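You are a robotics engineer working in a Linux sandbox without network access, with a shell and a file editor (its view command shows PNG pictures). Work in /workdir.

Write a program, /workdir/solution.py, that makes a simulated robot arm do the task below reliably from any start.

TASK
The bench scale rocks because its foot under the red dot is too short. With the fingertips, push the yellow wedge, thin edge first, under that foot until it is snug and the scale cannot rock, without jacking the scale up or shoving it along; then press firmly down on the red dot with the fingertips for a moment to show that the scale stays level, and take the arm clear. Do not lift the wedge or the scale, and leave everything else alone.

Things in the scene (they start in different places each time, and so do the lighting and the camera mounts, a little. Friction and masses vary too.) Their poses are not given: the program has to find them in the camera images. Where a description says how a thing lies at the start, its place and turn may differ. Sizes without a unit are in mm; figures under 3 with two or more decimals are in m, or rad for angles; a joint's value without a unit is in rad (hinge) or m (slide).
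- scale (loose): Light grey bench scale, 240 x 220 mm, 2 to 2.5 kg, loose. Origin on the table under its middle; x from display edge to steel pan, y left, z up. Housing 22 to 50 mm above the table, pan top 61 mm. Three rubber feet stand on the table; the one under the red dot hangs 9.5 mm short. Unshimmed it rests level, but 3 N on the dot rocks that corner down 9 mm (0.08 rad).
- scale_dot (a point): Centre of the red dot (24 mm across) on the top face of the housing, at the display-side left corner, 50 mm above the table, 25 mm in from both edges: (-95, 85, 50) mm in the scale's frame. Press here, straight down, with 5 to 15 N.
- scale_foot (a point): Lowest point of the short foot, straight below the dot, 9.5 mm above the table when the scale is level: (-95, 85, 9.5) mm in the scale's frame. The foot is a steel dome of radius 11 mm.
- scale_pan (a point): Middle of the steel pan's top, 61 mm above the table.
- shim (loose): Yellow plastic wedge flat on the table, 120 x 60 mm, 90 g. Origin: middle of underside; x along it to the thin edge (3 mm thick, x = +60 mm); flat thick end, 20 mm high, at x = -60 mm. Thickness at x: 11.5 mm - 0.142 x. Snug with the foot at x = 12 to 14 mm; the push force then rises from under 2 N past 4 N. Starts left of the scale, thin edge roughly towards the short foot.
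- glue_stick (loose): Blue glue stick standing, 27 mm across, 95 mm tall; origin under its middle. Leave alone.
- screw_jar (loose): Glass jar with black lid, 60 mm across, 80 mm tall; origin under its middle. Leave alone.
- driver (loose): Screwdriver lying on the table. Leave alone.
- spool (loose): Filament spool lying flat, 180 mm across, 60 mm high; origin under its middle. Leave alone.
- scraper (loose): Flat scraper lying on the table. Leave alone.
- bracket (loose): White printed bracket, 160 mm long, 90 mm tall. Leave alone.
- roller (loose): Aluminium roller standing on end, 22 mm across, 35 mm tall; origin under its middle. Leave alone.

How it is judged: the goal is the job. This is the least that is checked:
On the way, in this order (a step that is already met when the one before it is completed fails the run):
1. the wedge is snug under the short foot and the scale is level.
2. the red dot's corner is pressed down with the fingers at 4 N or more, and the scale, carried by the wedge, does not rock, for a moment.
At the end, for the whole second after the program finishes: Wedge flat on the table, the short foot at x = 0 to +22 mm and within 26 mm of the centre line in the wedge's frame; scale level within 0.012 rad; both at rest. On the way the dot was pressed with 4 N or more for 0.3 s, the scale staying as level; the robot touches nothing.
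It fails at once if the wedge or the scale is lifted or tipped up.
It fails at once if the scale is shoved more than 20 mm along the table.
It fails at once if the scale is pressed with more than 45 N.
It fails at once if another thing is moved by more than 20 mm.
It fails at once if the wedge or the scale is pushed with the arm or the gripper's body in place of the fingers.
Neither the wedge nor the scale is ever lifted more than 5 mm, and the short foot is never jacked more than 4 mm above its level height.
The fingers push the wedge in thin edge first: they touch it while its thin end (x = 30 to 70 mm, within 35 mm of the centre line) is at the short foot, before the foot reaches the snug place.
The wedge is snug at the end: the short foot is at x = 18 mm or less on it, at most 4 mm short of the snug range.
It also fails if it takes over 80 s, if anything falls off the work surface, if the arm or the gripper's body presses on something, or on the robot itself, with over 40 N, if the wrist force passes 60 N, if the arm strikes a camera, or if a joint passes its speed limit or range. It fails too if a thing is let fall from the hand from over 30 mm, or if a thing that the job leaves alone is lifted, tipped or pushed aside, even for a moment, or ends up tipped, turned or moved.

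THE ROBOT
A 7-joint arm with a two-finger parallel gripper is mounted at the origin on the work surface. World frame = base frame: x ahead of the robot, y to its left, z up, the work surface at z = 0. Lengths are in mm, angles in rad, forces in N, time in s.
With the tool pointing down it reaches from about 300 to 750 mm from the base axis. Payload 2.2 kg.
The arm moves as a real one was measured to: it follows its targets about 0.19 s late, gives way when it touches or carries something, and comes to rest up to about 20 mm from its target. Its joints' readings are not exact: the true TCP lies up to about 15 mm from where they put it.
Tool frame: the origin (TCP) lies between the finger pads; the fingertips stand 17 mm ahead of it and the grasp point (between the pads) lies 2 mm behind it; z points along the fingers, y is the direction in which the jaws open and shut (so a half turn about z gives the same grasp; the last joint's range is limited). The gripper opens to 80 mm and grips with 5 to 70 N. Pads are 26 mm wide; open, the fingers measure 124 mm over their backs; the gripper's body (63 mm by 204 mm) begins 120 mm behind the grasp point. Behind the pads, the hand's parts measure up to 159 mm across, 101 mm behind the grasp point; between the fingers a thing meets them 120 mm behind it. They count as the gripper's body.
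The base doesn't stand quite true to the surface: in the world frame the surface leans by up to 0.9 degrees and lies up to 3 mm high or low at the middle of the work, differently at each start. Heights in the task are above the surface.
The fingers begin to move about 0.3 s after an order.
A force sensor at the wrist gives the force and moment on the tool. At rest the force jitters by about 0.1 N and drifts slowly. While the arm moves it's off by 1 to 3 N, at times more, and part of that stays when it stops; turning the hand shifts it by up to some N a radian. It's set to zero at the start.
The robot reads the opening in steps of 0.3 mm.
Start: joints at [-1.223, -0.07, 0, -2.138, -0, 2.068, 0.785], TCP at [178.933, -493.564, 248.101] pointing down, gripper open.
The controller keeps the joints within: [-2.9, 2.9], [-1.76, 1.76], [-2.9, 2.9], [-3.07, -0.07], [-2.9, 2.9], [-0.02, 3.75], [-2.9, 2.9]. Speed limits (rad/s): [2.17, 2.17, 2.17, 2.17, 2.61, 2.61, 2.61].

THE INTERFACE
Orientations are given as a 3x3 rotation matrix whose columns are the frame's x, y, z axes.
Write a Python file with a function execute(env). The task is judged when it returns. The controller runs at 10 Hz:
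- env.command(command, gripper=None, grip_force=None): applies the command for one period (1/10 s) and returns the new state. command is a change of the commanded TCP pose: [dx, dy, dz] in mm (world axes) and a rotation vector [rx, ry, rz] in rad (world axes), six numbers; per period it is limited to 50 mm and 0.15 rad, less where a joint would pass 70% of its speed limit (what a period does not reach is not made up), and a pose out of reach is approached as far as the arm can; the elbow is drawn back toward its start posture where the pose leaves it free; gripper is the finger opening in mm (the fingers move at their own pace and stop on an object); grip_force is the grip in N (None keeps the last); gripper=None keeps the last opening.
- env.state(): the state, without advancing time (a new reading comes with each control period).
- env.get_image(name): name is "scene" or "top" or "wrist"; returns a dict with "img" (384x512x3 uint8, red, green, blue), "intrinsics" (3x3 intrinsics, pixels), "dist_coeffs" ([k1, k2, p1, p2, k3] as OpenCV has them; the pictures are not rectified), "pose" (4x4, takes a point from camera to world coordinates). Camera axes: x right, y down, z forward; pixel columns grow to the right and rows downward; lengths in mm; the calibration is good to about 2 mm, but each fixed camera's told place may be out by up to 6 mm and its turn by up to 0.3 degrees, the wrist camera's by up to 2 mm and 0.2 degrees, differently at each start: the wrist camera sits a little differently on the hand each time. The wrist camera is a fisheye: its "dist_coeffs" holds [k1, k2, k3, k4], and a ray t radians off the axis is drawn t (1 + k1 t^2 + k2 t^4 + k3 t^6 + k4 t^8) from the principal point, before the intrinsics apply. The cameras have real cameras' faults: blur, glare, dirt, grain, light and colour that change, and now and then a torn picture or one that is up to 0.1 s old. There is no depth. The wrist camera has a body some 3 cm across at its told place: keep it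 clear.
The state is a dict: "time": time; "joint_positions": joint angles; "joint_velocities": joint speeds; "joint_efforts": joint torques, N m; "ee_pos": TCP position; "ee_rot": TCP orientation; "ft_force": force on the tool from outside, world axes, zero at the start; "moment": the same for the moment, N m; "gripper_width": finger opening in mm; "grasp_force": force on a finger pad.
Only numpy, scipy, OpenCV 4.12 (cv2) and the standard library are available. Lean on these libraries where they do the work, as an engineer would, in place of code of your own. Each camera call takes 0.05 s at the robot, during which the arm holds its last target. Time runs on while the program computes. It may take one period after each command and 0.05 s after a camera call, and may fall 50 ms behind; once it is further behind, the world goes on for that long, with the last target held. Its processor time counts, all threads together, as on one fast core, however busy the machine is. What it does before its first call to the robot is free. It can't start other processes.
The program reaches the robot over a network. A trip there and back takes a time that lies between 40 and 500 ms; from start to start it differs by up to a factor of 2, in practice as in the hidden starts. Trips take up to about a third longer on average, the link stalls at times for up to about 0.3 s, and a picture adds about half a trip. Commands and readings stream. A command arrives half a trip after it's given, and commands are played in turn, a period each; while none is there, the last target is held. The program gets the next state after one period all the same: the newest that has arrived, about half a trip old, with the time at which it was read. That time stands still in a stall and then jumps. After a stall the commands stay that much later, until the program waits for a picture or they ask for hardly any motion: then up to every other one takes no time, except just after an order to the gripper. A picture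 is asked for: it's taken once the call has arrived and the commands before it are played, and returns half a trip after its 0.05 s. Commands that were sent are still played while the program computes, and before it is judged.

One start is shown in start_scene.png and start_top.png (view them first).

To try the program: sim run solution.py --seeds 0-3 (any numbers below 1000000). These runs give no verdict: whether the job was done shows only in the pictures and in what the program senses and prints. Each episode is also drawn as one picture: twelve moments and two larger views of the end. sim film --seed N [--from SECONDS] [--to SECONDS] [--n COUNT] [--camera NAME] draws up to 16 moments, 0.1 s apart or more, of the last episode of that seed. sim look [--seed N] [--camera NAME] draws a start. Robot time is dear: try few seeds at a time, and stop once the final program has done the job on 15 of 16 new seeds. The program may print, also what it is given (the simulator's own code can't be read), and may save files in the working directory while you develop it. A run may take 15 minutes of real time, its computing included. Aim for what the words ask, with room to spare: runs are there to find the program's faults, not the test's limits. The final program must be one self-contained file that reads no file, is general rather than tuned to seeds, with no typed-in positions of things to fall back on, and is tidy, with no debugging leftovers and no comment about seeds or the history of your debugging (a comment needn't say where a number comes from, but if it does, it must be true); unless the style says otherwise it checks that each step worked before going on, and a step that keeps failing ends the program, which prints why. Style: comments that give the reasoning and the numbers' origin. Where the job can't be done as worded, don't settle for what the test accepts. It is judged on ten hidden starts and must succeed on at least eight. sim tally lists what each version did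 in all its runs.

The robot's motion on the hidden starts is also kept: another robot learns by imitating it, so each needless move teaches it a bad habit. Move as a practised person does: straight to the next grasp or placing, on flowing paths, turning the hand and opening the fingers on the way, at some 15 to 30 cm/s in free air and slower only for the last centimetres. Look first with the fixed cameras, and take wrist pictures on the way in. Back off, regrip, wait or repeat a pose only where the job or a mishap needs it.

View /workdir/start_scene.png

View /workdir/start_top.png

```bash
cd /workdir; ls -la; sim --help; sim run --help; sim look --help; sim film --help; nproc; python3 -V
```

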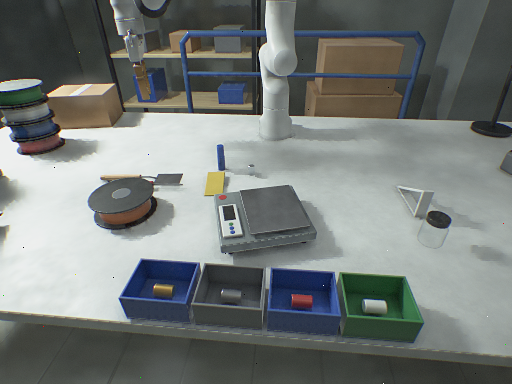

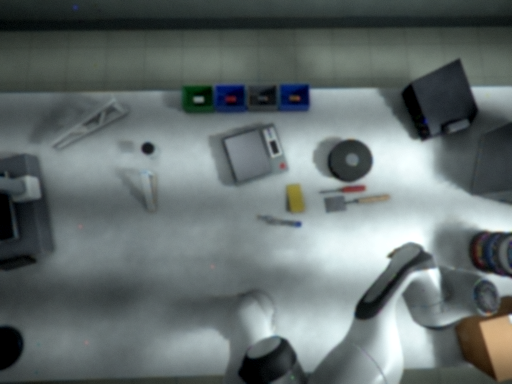

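```text
total 524
drwxr-xr-x  3 agent agent   4096 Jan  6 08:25 .
drwxr-xr-x 23 root  root    4096 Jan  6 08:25 ..
drwxr-xr-x  2 agent agent   4096 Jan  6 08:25 pics
-rw-r--r--  1 agent agent 271420 Jan  1  1970 start_scene.png
-rw-r--r--  1 agent agent 247044 Jan  1  1970 start_top.png
usage: sim [-h] {run,look,film,tally} ...

positional arguments:
  {run,look,film,tally}

options:
  -h, --help            show this help message and exit
usage: sim run [-h] [--seeds SEEDS] [--film] program

positional arguments:
  program

options:
  -h, --help     show this help message and exit
  --seeds SEEDS
  --film
usage: sim look [-h] [--seed SEED] [--camera CAMERA]

options:
  -h, --help       show this help message and exit
  --seed SEED
  --camera CAMERA
usage: sim film [-h] [--seed SEED] [--from START] [--to STOP] [--n N]
                [--camera CAMERA]

options:
  -h, --help       show this help message and exit
  --seed SEED
  --from START
  --to STOP
  --n N
  --camera CAMERA
4
Python 3.13.15
```

```bash
cd /workdir; ls pics; for s in 0 1 2 3; do sim look --seed $s; done; sim look --seed 0 --camera wrist; ls pics; python3 -c "import matplotlib; print(1)"; pip list 2>/dev/null
```

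```text
picture: /workdir/pics/look_1.png
picture: /workdir/pics/look_2.png
picture: /workdir/pics/look_3.png
picture: /workdir/pics/look_4.png
picture: /workdir/pics/look_5.png
look_1.png
look_2.png
look_3.png
look_4.png
look_5.png
Traceback (most recent call last):
  File "<string>", line 1, in <module>
    import matplotlib; print(1)
    ^^^^^^^^^^^^^^^^^
ModuleNotFoundError: No module named 'matplotlib'
```

View /workdir/pics/look_1.png

View /workdir/pics/look_2.png

View /workdir/pics/look_3.png

View /workdir/pics/look_5.png

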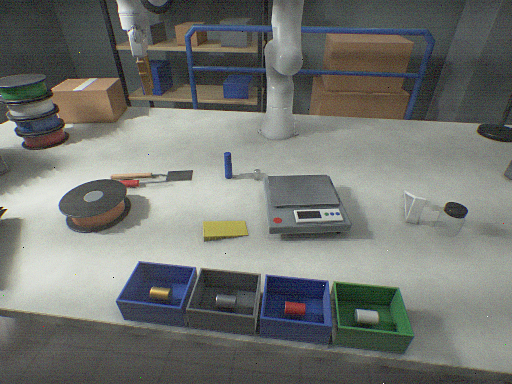

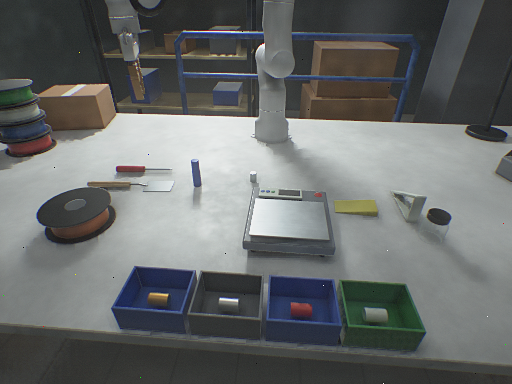

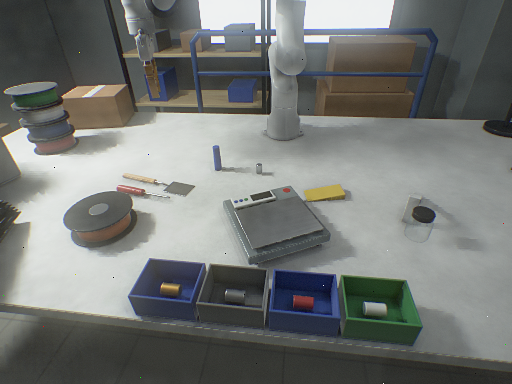

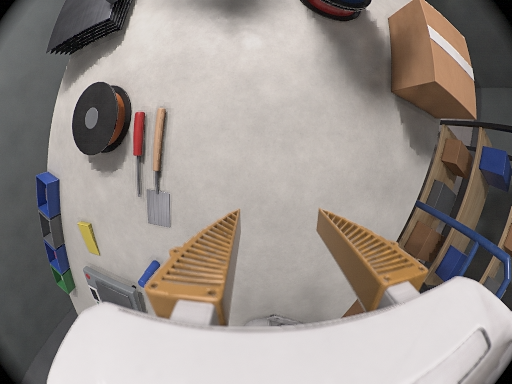

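```bash
cd /workdir; mkdir -p data; cat > probe.py <<'E'
import numpy as np, pickle, time, os
def execute(env):
    s=env.state()
    out={'s':s}
    for n in ('scene','top','wrist'):
        out[n]=[env.get_image(n) for _ in range(2)]
        print(n,env.state()['time'])
    np.set_printoptions(precision=4,suppress=True)
    print(s)
    for n in ('scene','top','wrist'):
        print(n,{k:v for k,v in out[n][0].items() if k!='img'})
    i=0
    while os.path.exists(f'data/p{i}.pkl'): i+=1
    pickle.dump(out,open(f'data/p{i}.pkl','wb'))
    print('saved',i)
E
sim run probe.py --seeds 0-1; ls data pics
```

```text
seed 0: ran (3.79 s)
  peaks (forces smoothed over 0.04 s; joint_speed as a share of its limit): {'wrist_N': 0.05, 'joint_speed': 0.0}
  printed:
    scene 0.7083
    top 1.5417
    wrist 2.375
    {'time': 0.0, 'joint_positions': array([-1.223 , -0.0648,  0.    , -2.1372, -0.    ,  2.0679,  0.785 ]), 'joint_velocities': array([-0.0006, -0.0001, -0.0007, -0.0004,  0.0003,  0.0014, -0.    ]), 'joint_efforts': array([ -0.0903, -28.3731,  -0.146 ,  23.0643,   0.5601,   2.5001,
            -0.0059]), 'ee_pos': array([ 178.9069, -493.4783,  245.6997]), 'ee_rot': array([[ 0.3408, -0.9401, -0.0015],
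           [-0.9401, -0.3408,  0.0042],
           [-0.0044,  0.    , -1.    ]]), 'ft_force': array([0., 0., 0.]), 'moment': array([-0.0021, -0.0013, -0.0031]), 'grasp_force': 0.0, 'gripper_width': 80.607}
    scene {'intrinsics': array([[293.384,   0.   , 256.524],
           [  0.   , 293.432, 185.292],
           [  0.   ,   0.   ,   1.   ]]), 'dist_coeffs': array([-0.0328,  0.0366, -0.0002,  0.    , -0.0126]), 'pose': array([[  -0.1197,    0.5632,   -0.8176, 1236.2255],
           [   0.9927,    0.0806,   -0.0898,   45.1427],
           [   0.0153,   -0.8224,   -0.5687,  573.8099],
           [   0.    ,    0.    ,    0.    ,    1.    ]])}
    top {'intrinsics': array([[281.728,   0.   , 262.732],
           [  0.   , 281.728, 185.804],
           [  0.   ,   0.   ,   1.   ]]), 'dist_coeffs': array([0., 0., 0., 0., 0.]), 'pose': array([[  -0.0073,   -0.9865,    0.1633,  327.5204],
           [  -1.    ,    0.0083,    0.0052,  -56.6973],
           [  -0.0065,   -0.1633,   -0.9866, 1195.1373],
           [   0.    ,    0.    ,    0.    ,    1.    ]])}
    wrist {'intrinsics': array([[197.6256,   0.    , 255.1352],
           [  0.    , 197.7024, 193.0424],
           [  0.    ,   0.    ,   1.    ]]), 'dist_coeffs': array([-0.0224,  0.0043, -0.0032,  0.0003]), 'pose': array([[  -0.9403,   -0.3286,   -0.0891,  227.7641],
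           [  -0.3405,    0.907 ,    0.248 , -557.9749],
           [  -0.0006,    0.2636,   -0.9646,  412.9137],
           [   0.    ,    0.    ,    0.    ,    1.    ]])}
    saved 1
seed 1: ran (3.93 s)
  peaks (forces smoothed over 0.04 s; joint_speed as a share of its limit): {'wrist_N': 0.07, 'joint_speed': 0.0}
  printed:
    scene 0.75
    top 1.6333
    wrist 2.5083
    {'time': 0.0, 'joint_positions': array([-1.223 , -0.0648,  0.    , -2.1372,  0.    ,  2.068 ,  0.785 ]), 'joint_velocities': array([-0.0003,  0.0002,  0.0011,  0.0006,  0.0005,  0.0002, -0.0001]), 'joint_efforts': array([  0.3258, -28.4719,   0.2965,  23.0518,   0.5835,   2.4959,
            -0.0071]), 'ee_pos': array([ 178.9063, -493.4814,  245.6952]), 'ee_rot': array([[ 0.3408, -0.9401, -0.0015],
           [-0.9401, -0.3408,  0.0042],
           [-0.0044, -0.    , -1.    ]]), 'ft_force': array([0., 0., 0.]), 'moment': array([ 0.0031, -0.0071,  0.0021]), 'grasp_force': 0.0, 'gripper_width': 80.607}
    scene {'intrinsics': array([[293.384,   0.   , 256.524],
           [  0.   , 293.432, 185.292],
           [  0.   ,   0.   ,   1.   ]]), 'dist_coeffs': array([-0.0328,  0.0366, -0.0002,  0.    , -0.0126]), 'pose': array([[  -0.0793,    0.5308,   -0.8438, 1245.8382],
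           [   0.9968,    0.0481,   -0.0634,   26.6948],
           [   0.0069,   -0.8461,   -0.5329,  524.4589],
           [   0.    ,    0.    ,    0.    ,    1.    ]])}
    top {'intrinsics': array([[281.728,   0.   , 262.732],
           [  0.   , 281.728, 185.804],
           [  0.   ,   0.   ,   1.   ]]), 'dist_coeffs': array([0., 0., 0., 0., 0.]), 'pose': array([[  -0.0203,   -0.9871,    0.1589,  323.9178],
           [  -0.9998,    0.0203,   -0.0013,  -35.4655],
           [  -0.0019,   -0.1588,   -0.9873, 1216.4685],
           [   0.    ,    0.    ,    0.    ,    1.    ]])}
    wrist {'intrinsics': array([[197.6256,   0.    , 255.1352],
           [  0.    , 197.7024, 193.0424],
           [  0.    ,   0.    ,   1.    ]]), 'dist_coeffs': array([-0.0224,  0.0043, -0.0032,  0.0003]), 'pose': array([[  -0.9403,   -0.3286,   -0.0891,  227.7653],
           [  -0.3405,    0.907 ,    0.248 , -557.9731],
           [  -0.0006,    0.2636,   -0.9646,  412.9178],
           [   0.    ,    0.    ,    0.    ,    1.    ]])}
    saved 0
2 run
data:
p0.pkl
p1.pkl

pics:
look_1.png
look_2.png
look_3.png
look_4.png
look_5.png
```

```bash
cd /workdir; mkdir -p looks; for s in $(seq 0 23); do for c in scene top; do p=$(sim look --seed $s --camera $c | awk '{print $2}'); mv $p looks/${c}_$s.png; done; done
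cat > mont.py <<'E'
import cv2,numpy as np
for c,(x0,x1,y0,y1) in dict(top=(130,386,70,250),scene=(130,450,120,300)).items():
  for k in range(2):
    ims=[]
    for s in range(12*k,12*k+12):
        im=cv2.imread(f'looks/{c}_{s}.png')[y0:y1,x0:x1]
        im=cv2.resize(im,None,fx=1.7,fy=1.7,interpolation=cv2.INTER_CUBIC)
        cv2.putText(im,str(s),(5,20),0,.7,(0,0,255),2); ims.append(im)
    cv2.imwrite(f'm_{c}{k}.png',np.vstack([np.hstack(ims[i*3:i*3+3]) for i in range(4)]))
E
python3 mont.py
```

View /workdir/m_top0.png

View /workdir/m_scene0.png

View /workdir/m_top1.png

View /workdir/m_scene1.png

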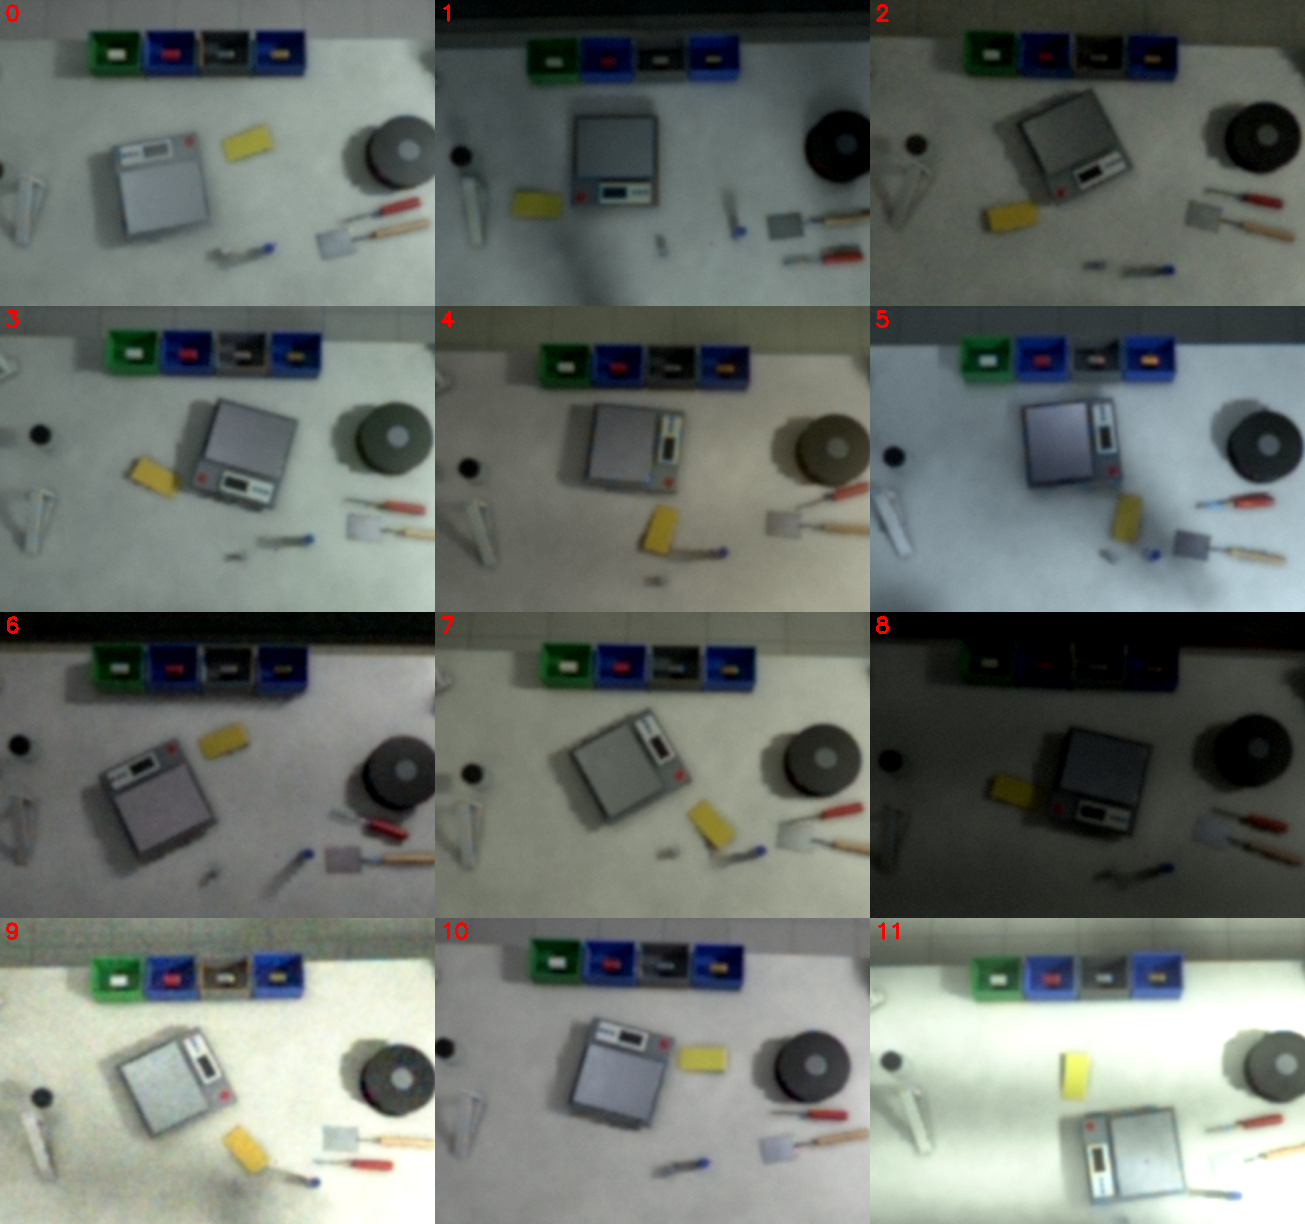

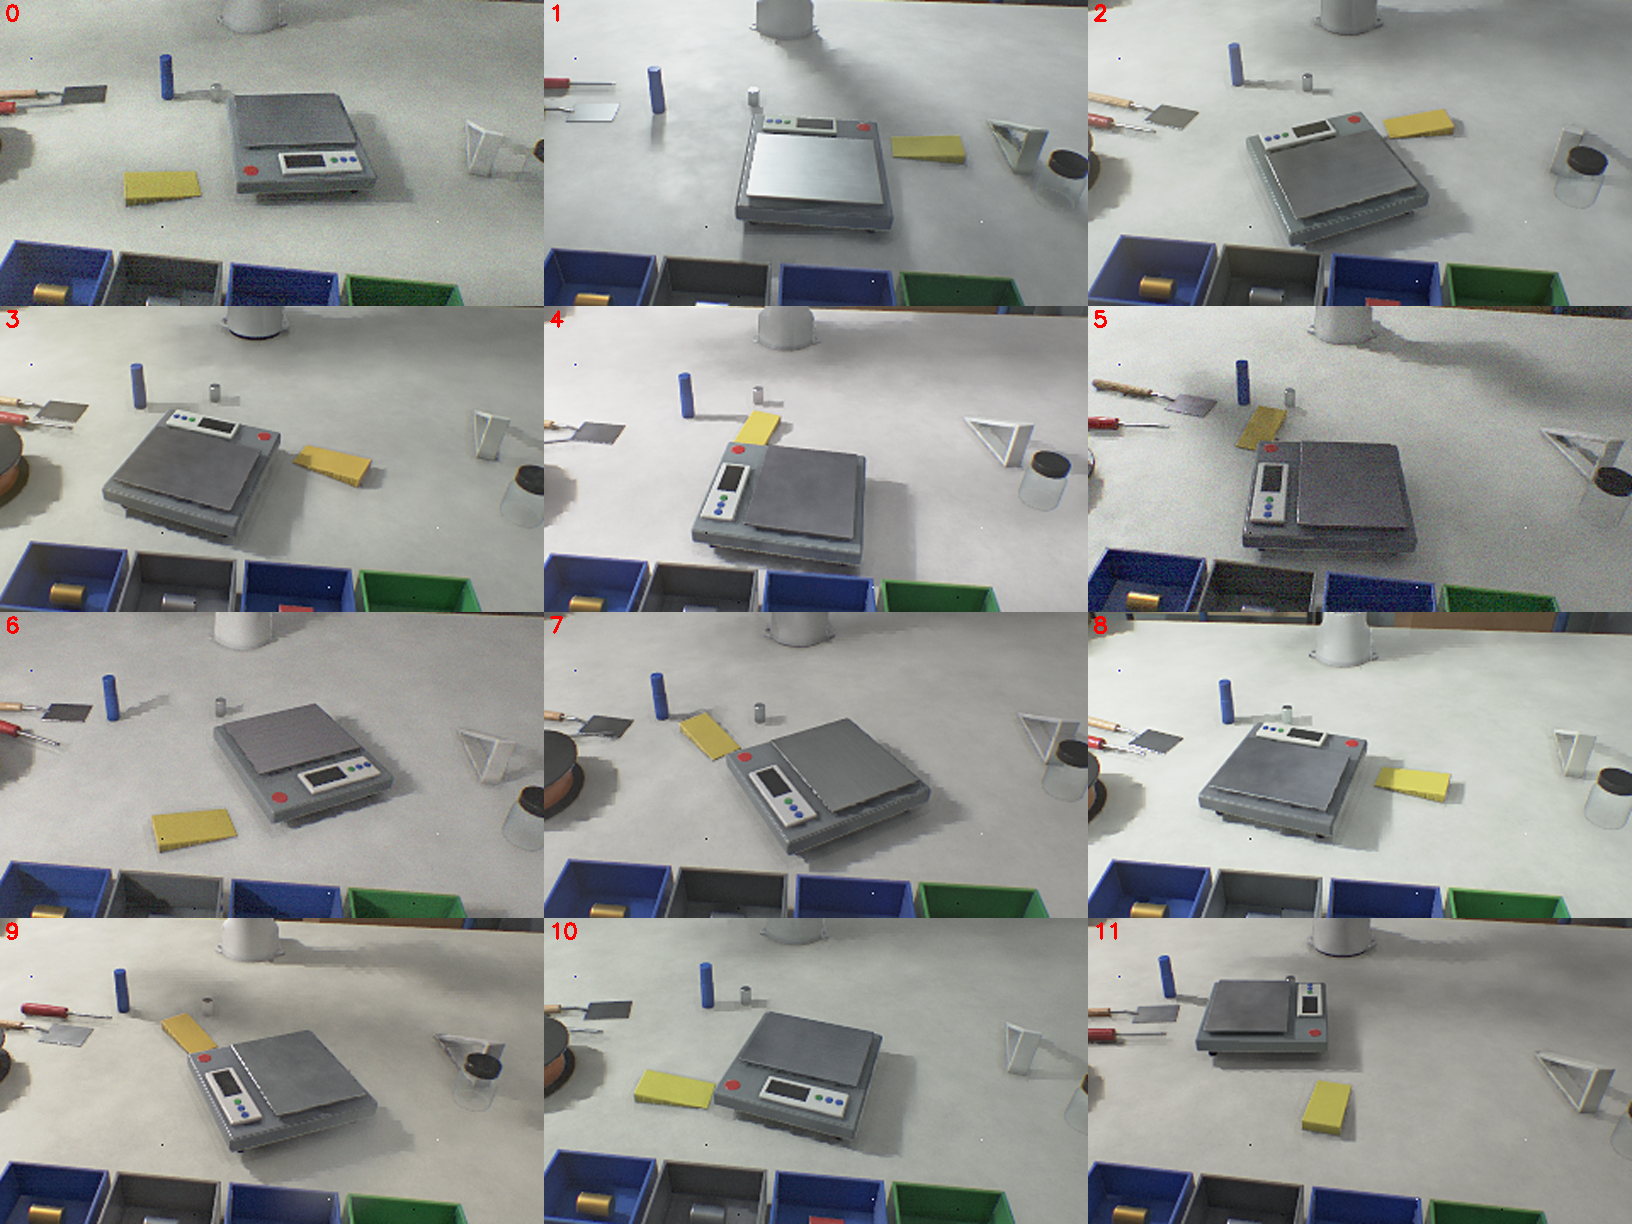

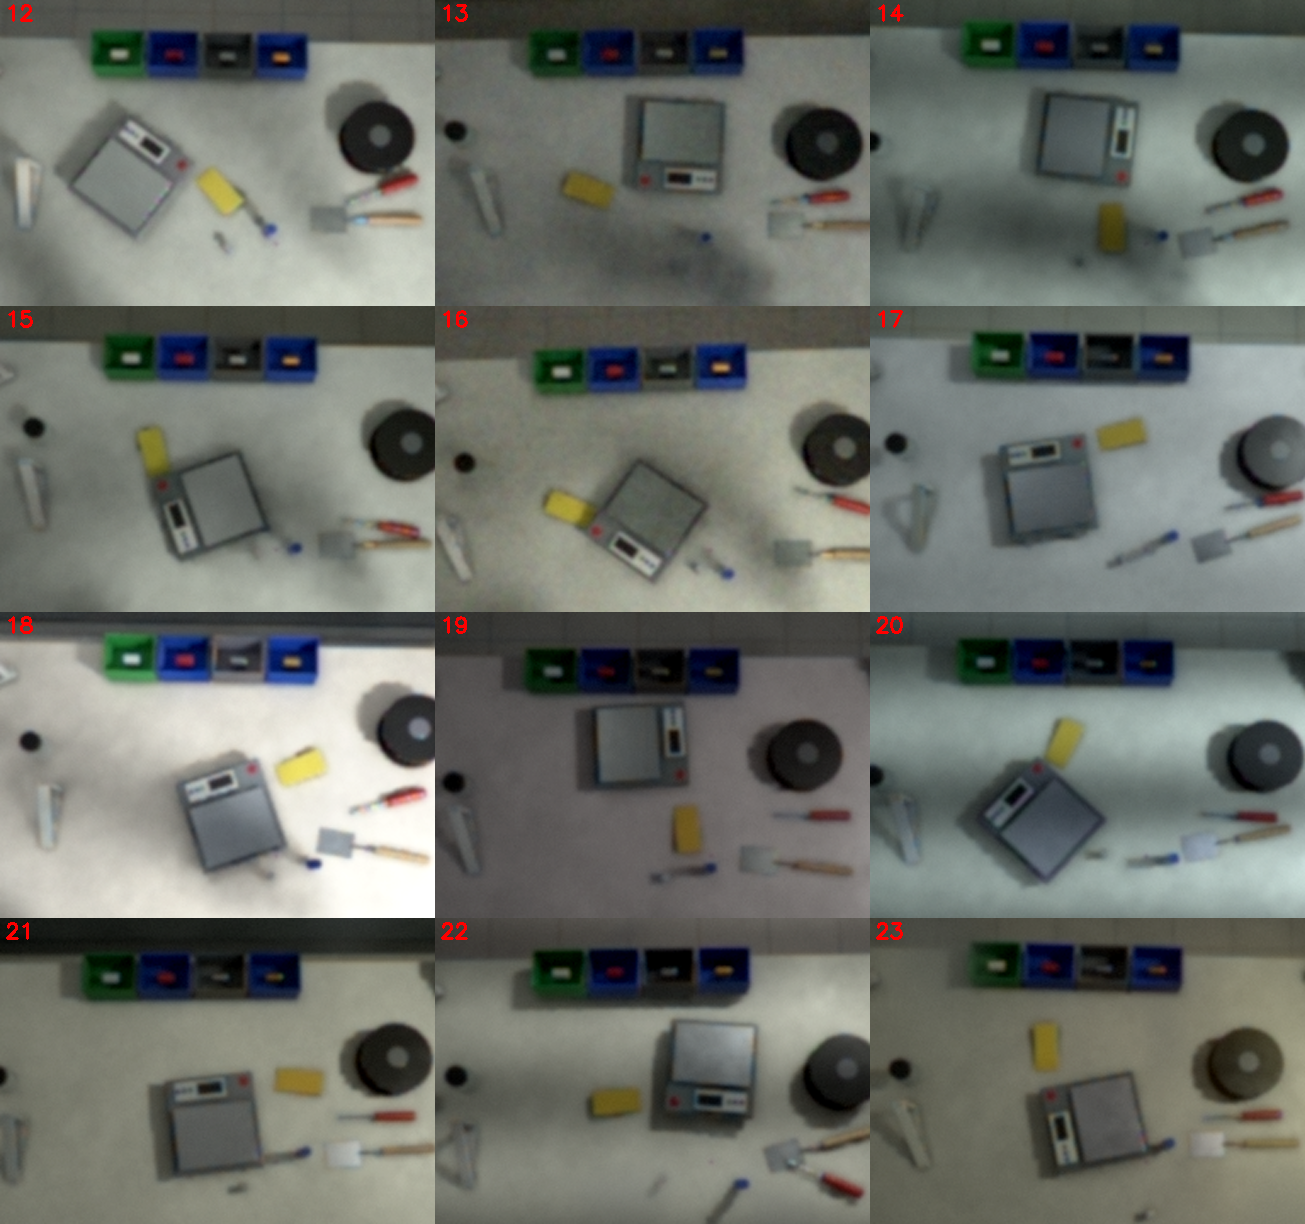

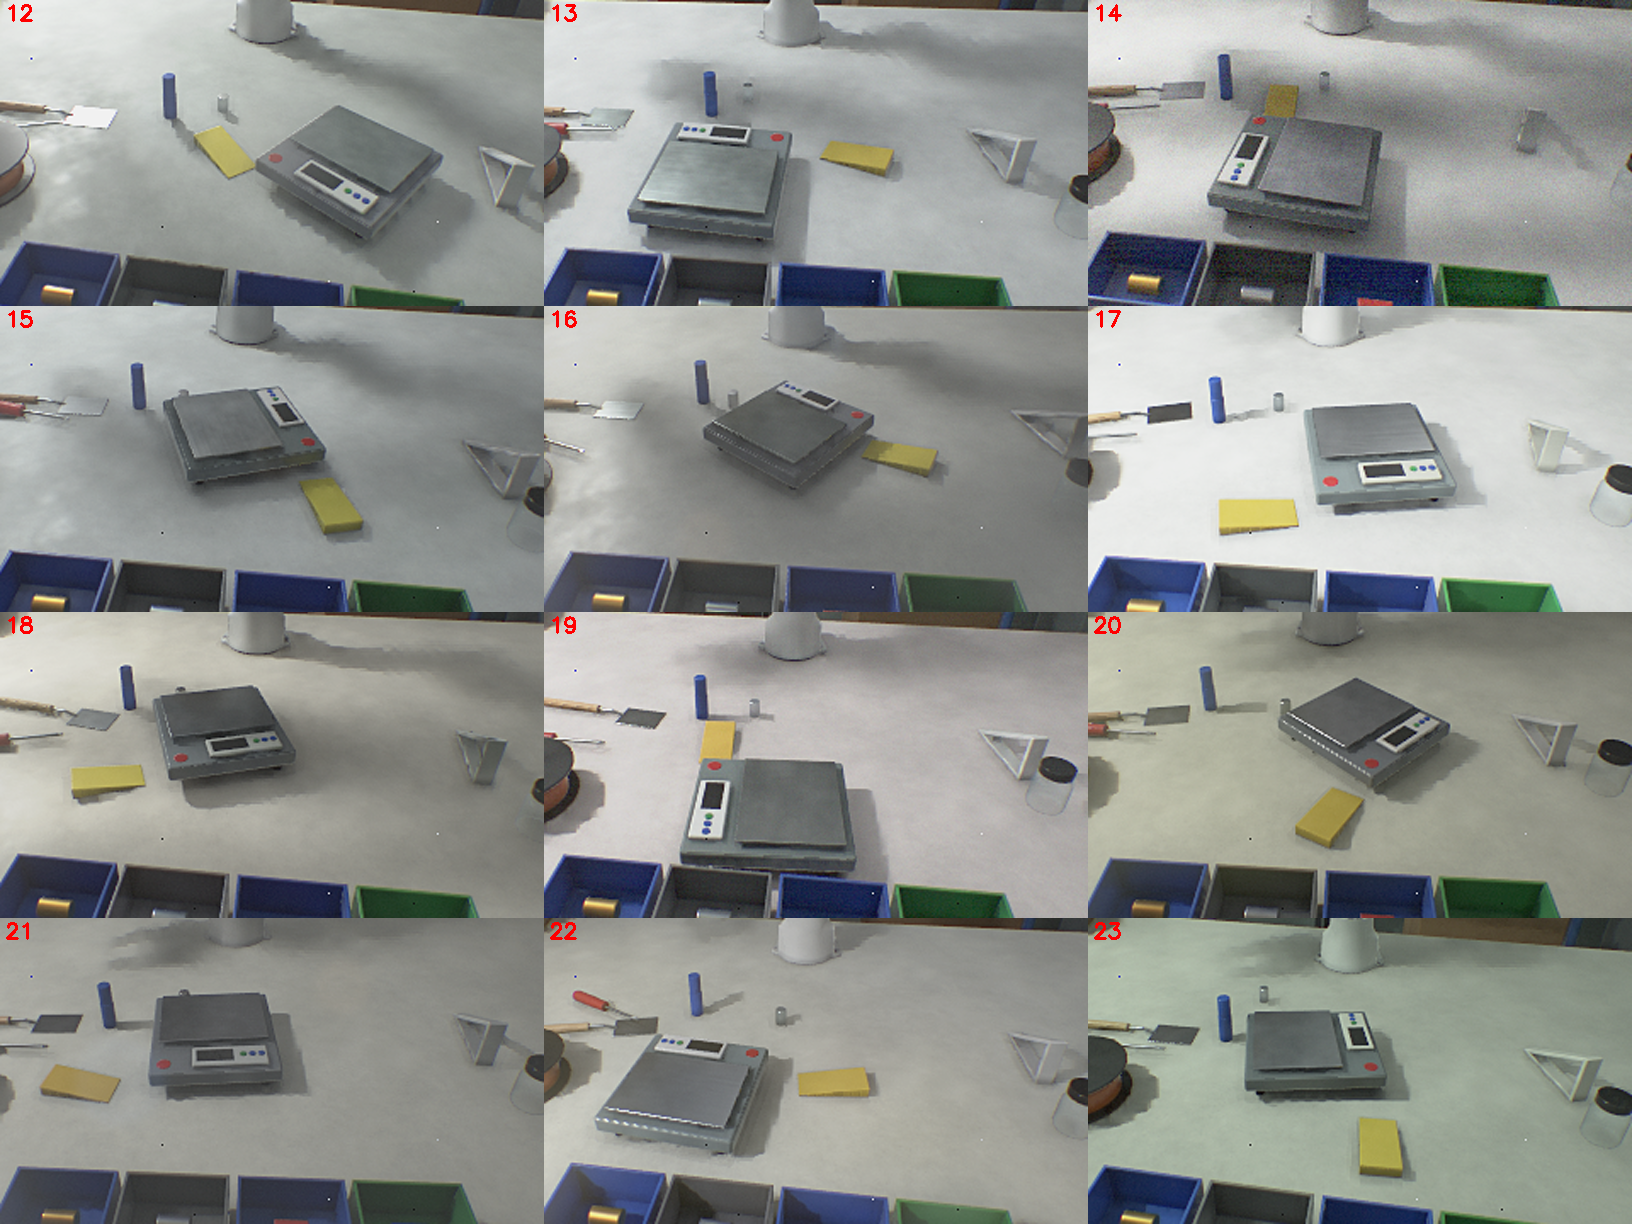

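```bash
cd /workdir; time (for s in $(seq 24 119); do for c in scene top; do p=$(sim look --seed $s --camera $c | awk '{print $2}'); mv $p looks/${c}_$s.png; done; done); sim tally
cat > t1.py <<'E'
import pickle,cv2,numpy as np
d=pickle.load(open('data/p1.pkl','rb'))
im=d['wrist'][0]['img'][:,:,::-1]
cv2.imwrite('v.png',cv2.resize(im[150:384,100:470],None,fx=4,fy=4,interpolation=cv2.INTER_CUBIC))
s=d['s'];T=np.eye(4);T[:3,:3]=s['ee_rot'];T[:3,3]=s['ee_pos']
print(np.round(np.linalg.inv(T)@d['wrist'][0]['pose'],4))
E
python3 t1.py
```

View /workdir/v.png

```text
version 1, probe.py: 2 runs, on seeds 0-1; peak wrist force 0 N, highest fall 0 mm, largest shift of a thing to be left alone 0 mm
The program as it stands hasn't run.
[[-4.000000e-04 -9.658000e-01 -2.593000e-01  7.654360e+01]
 [ 1.000000e+00 -2.000000e-04 -7.000000e-04 -2.395020e+01]
 [ 7.000000e-04 -2.593000e-01  9.658000e-01 -1.675555e+02]
 [ 0.000000e+00  0.000000e+00  0.000000e+00  1.000000e+00]]

real	4m27.116s
user	0m6.481s
sys	0m1.548s
```

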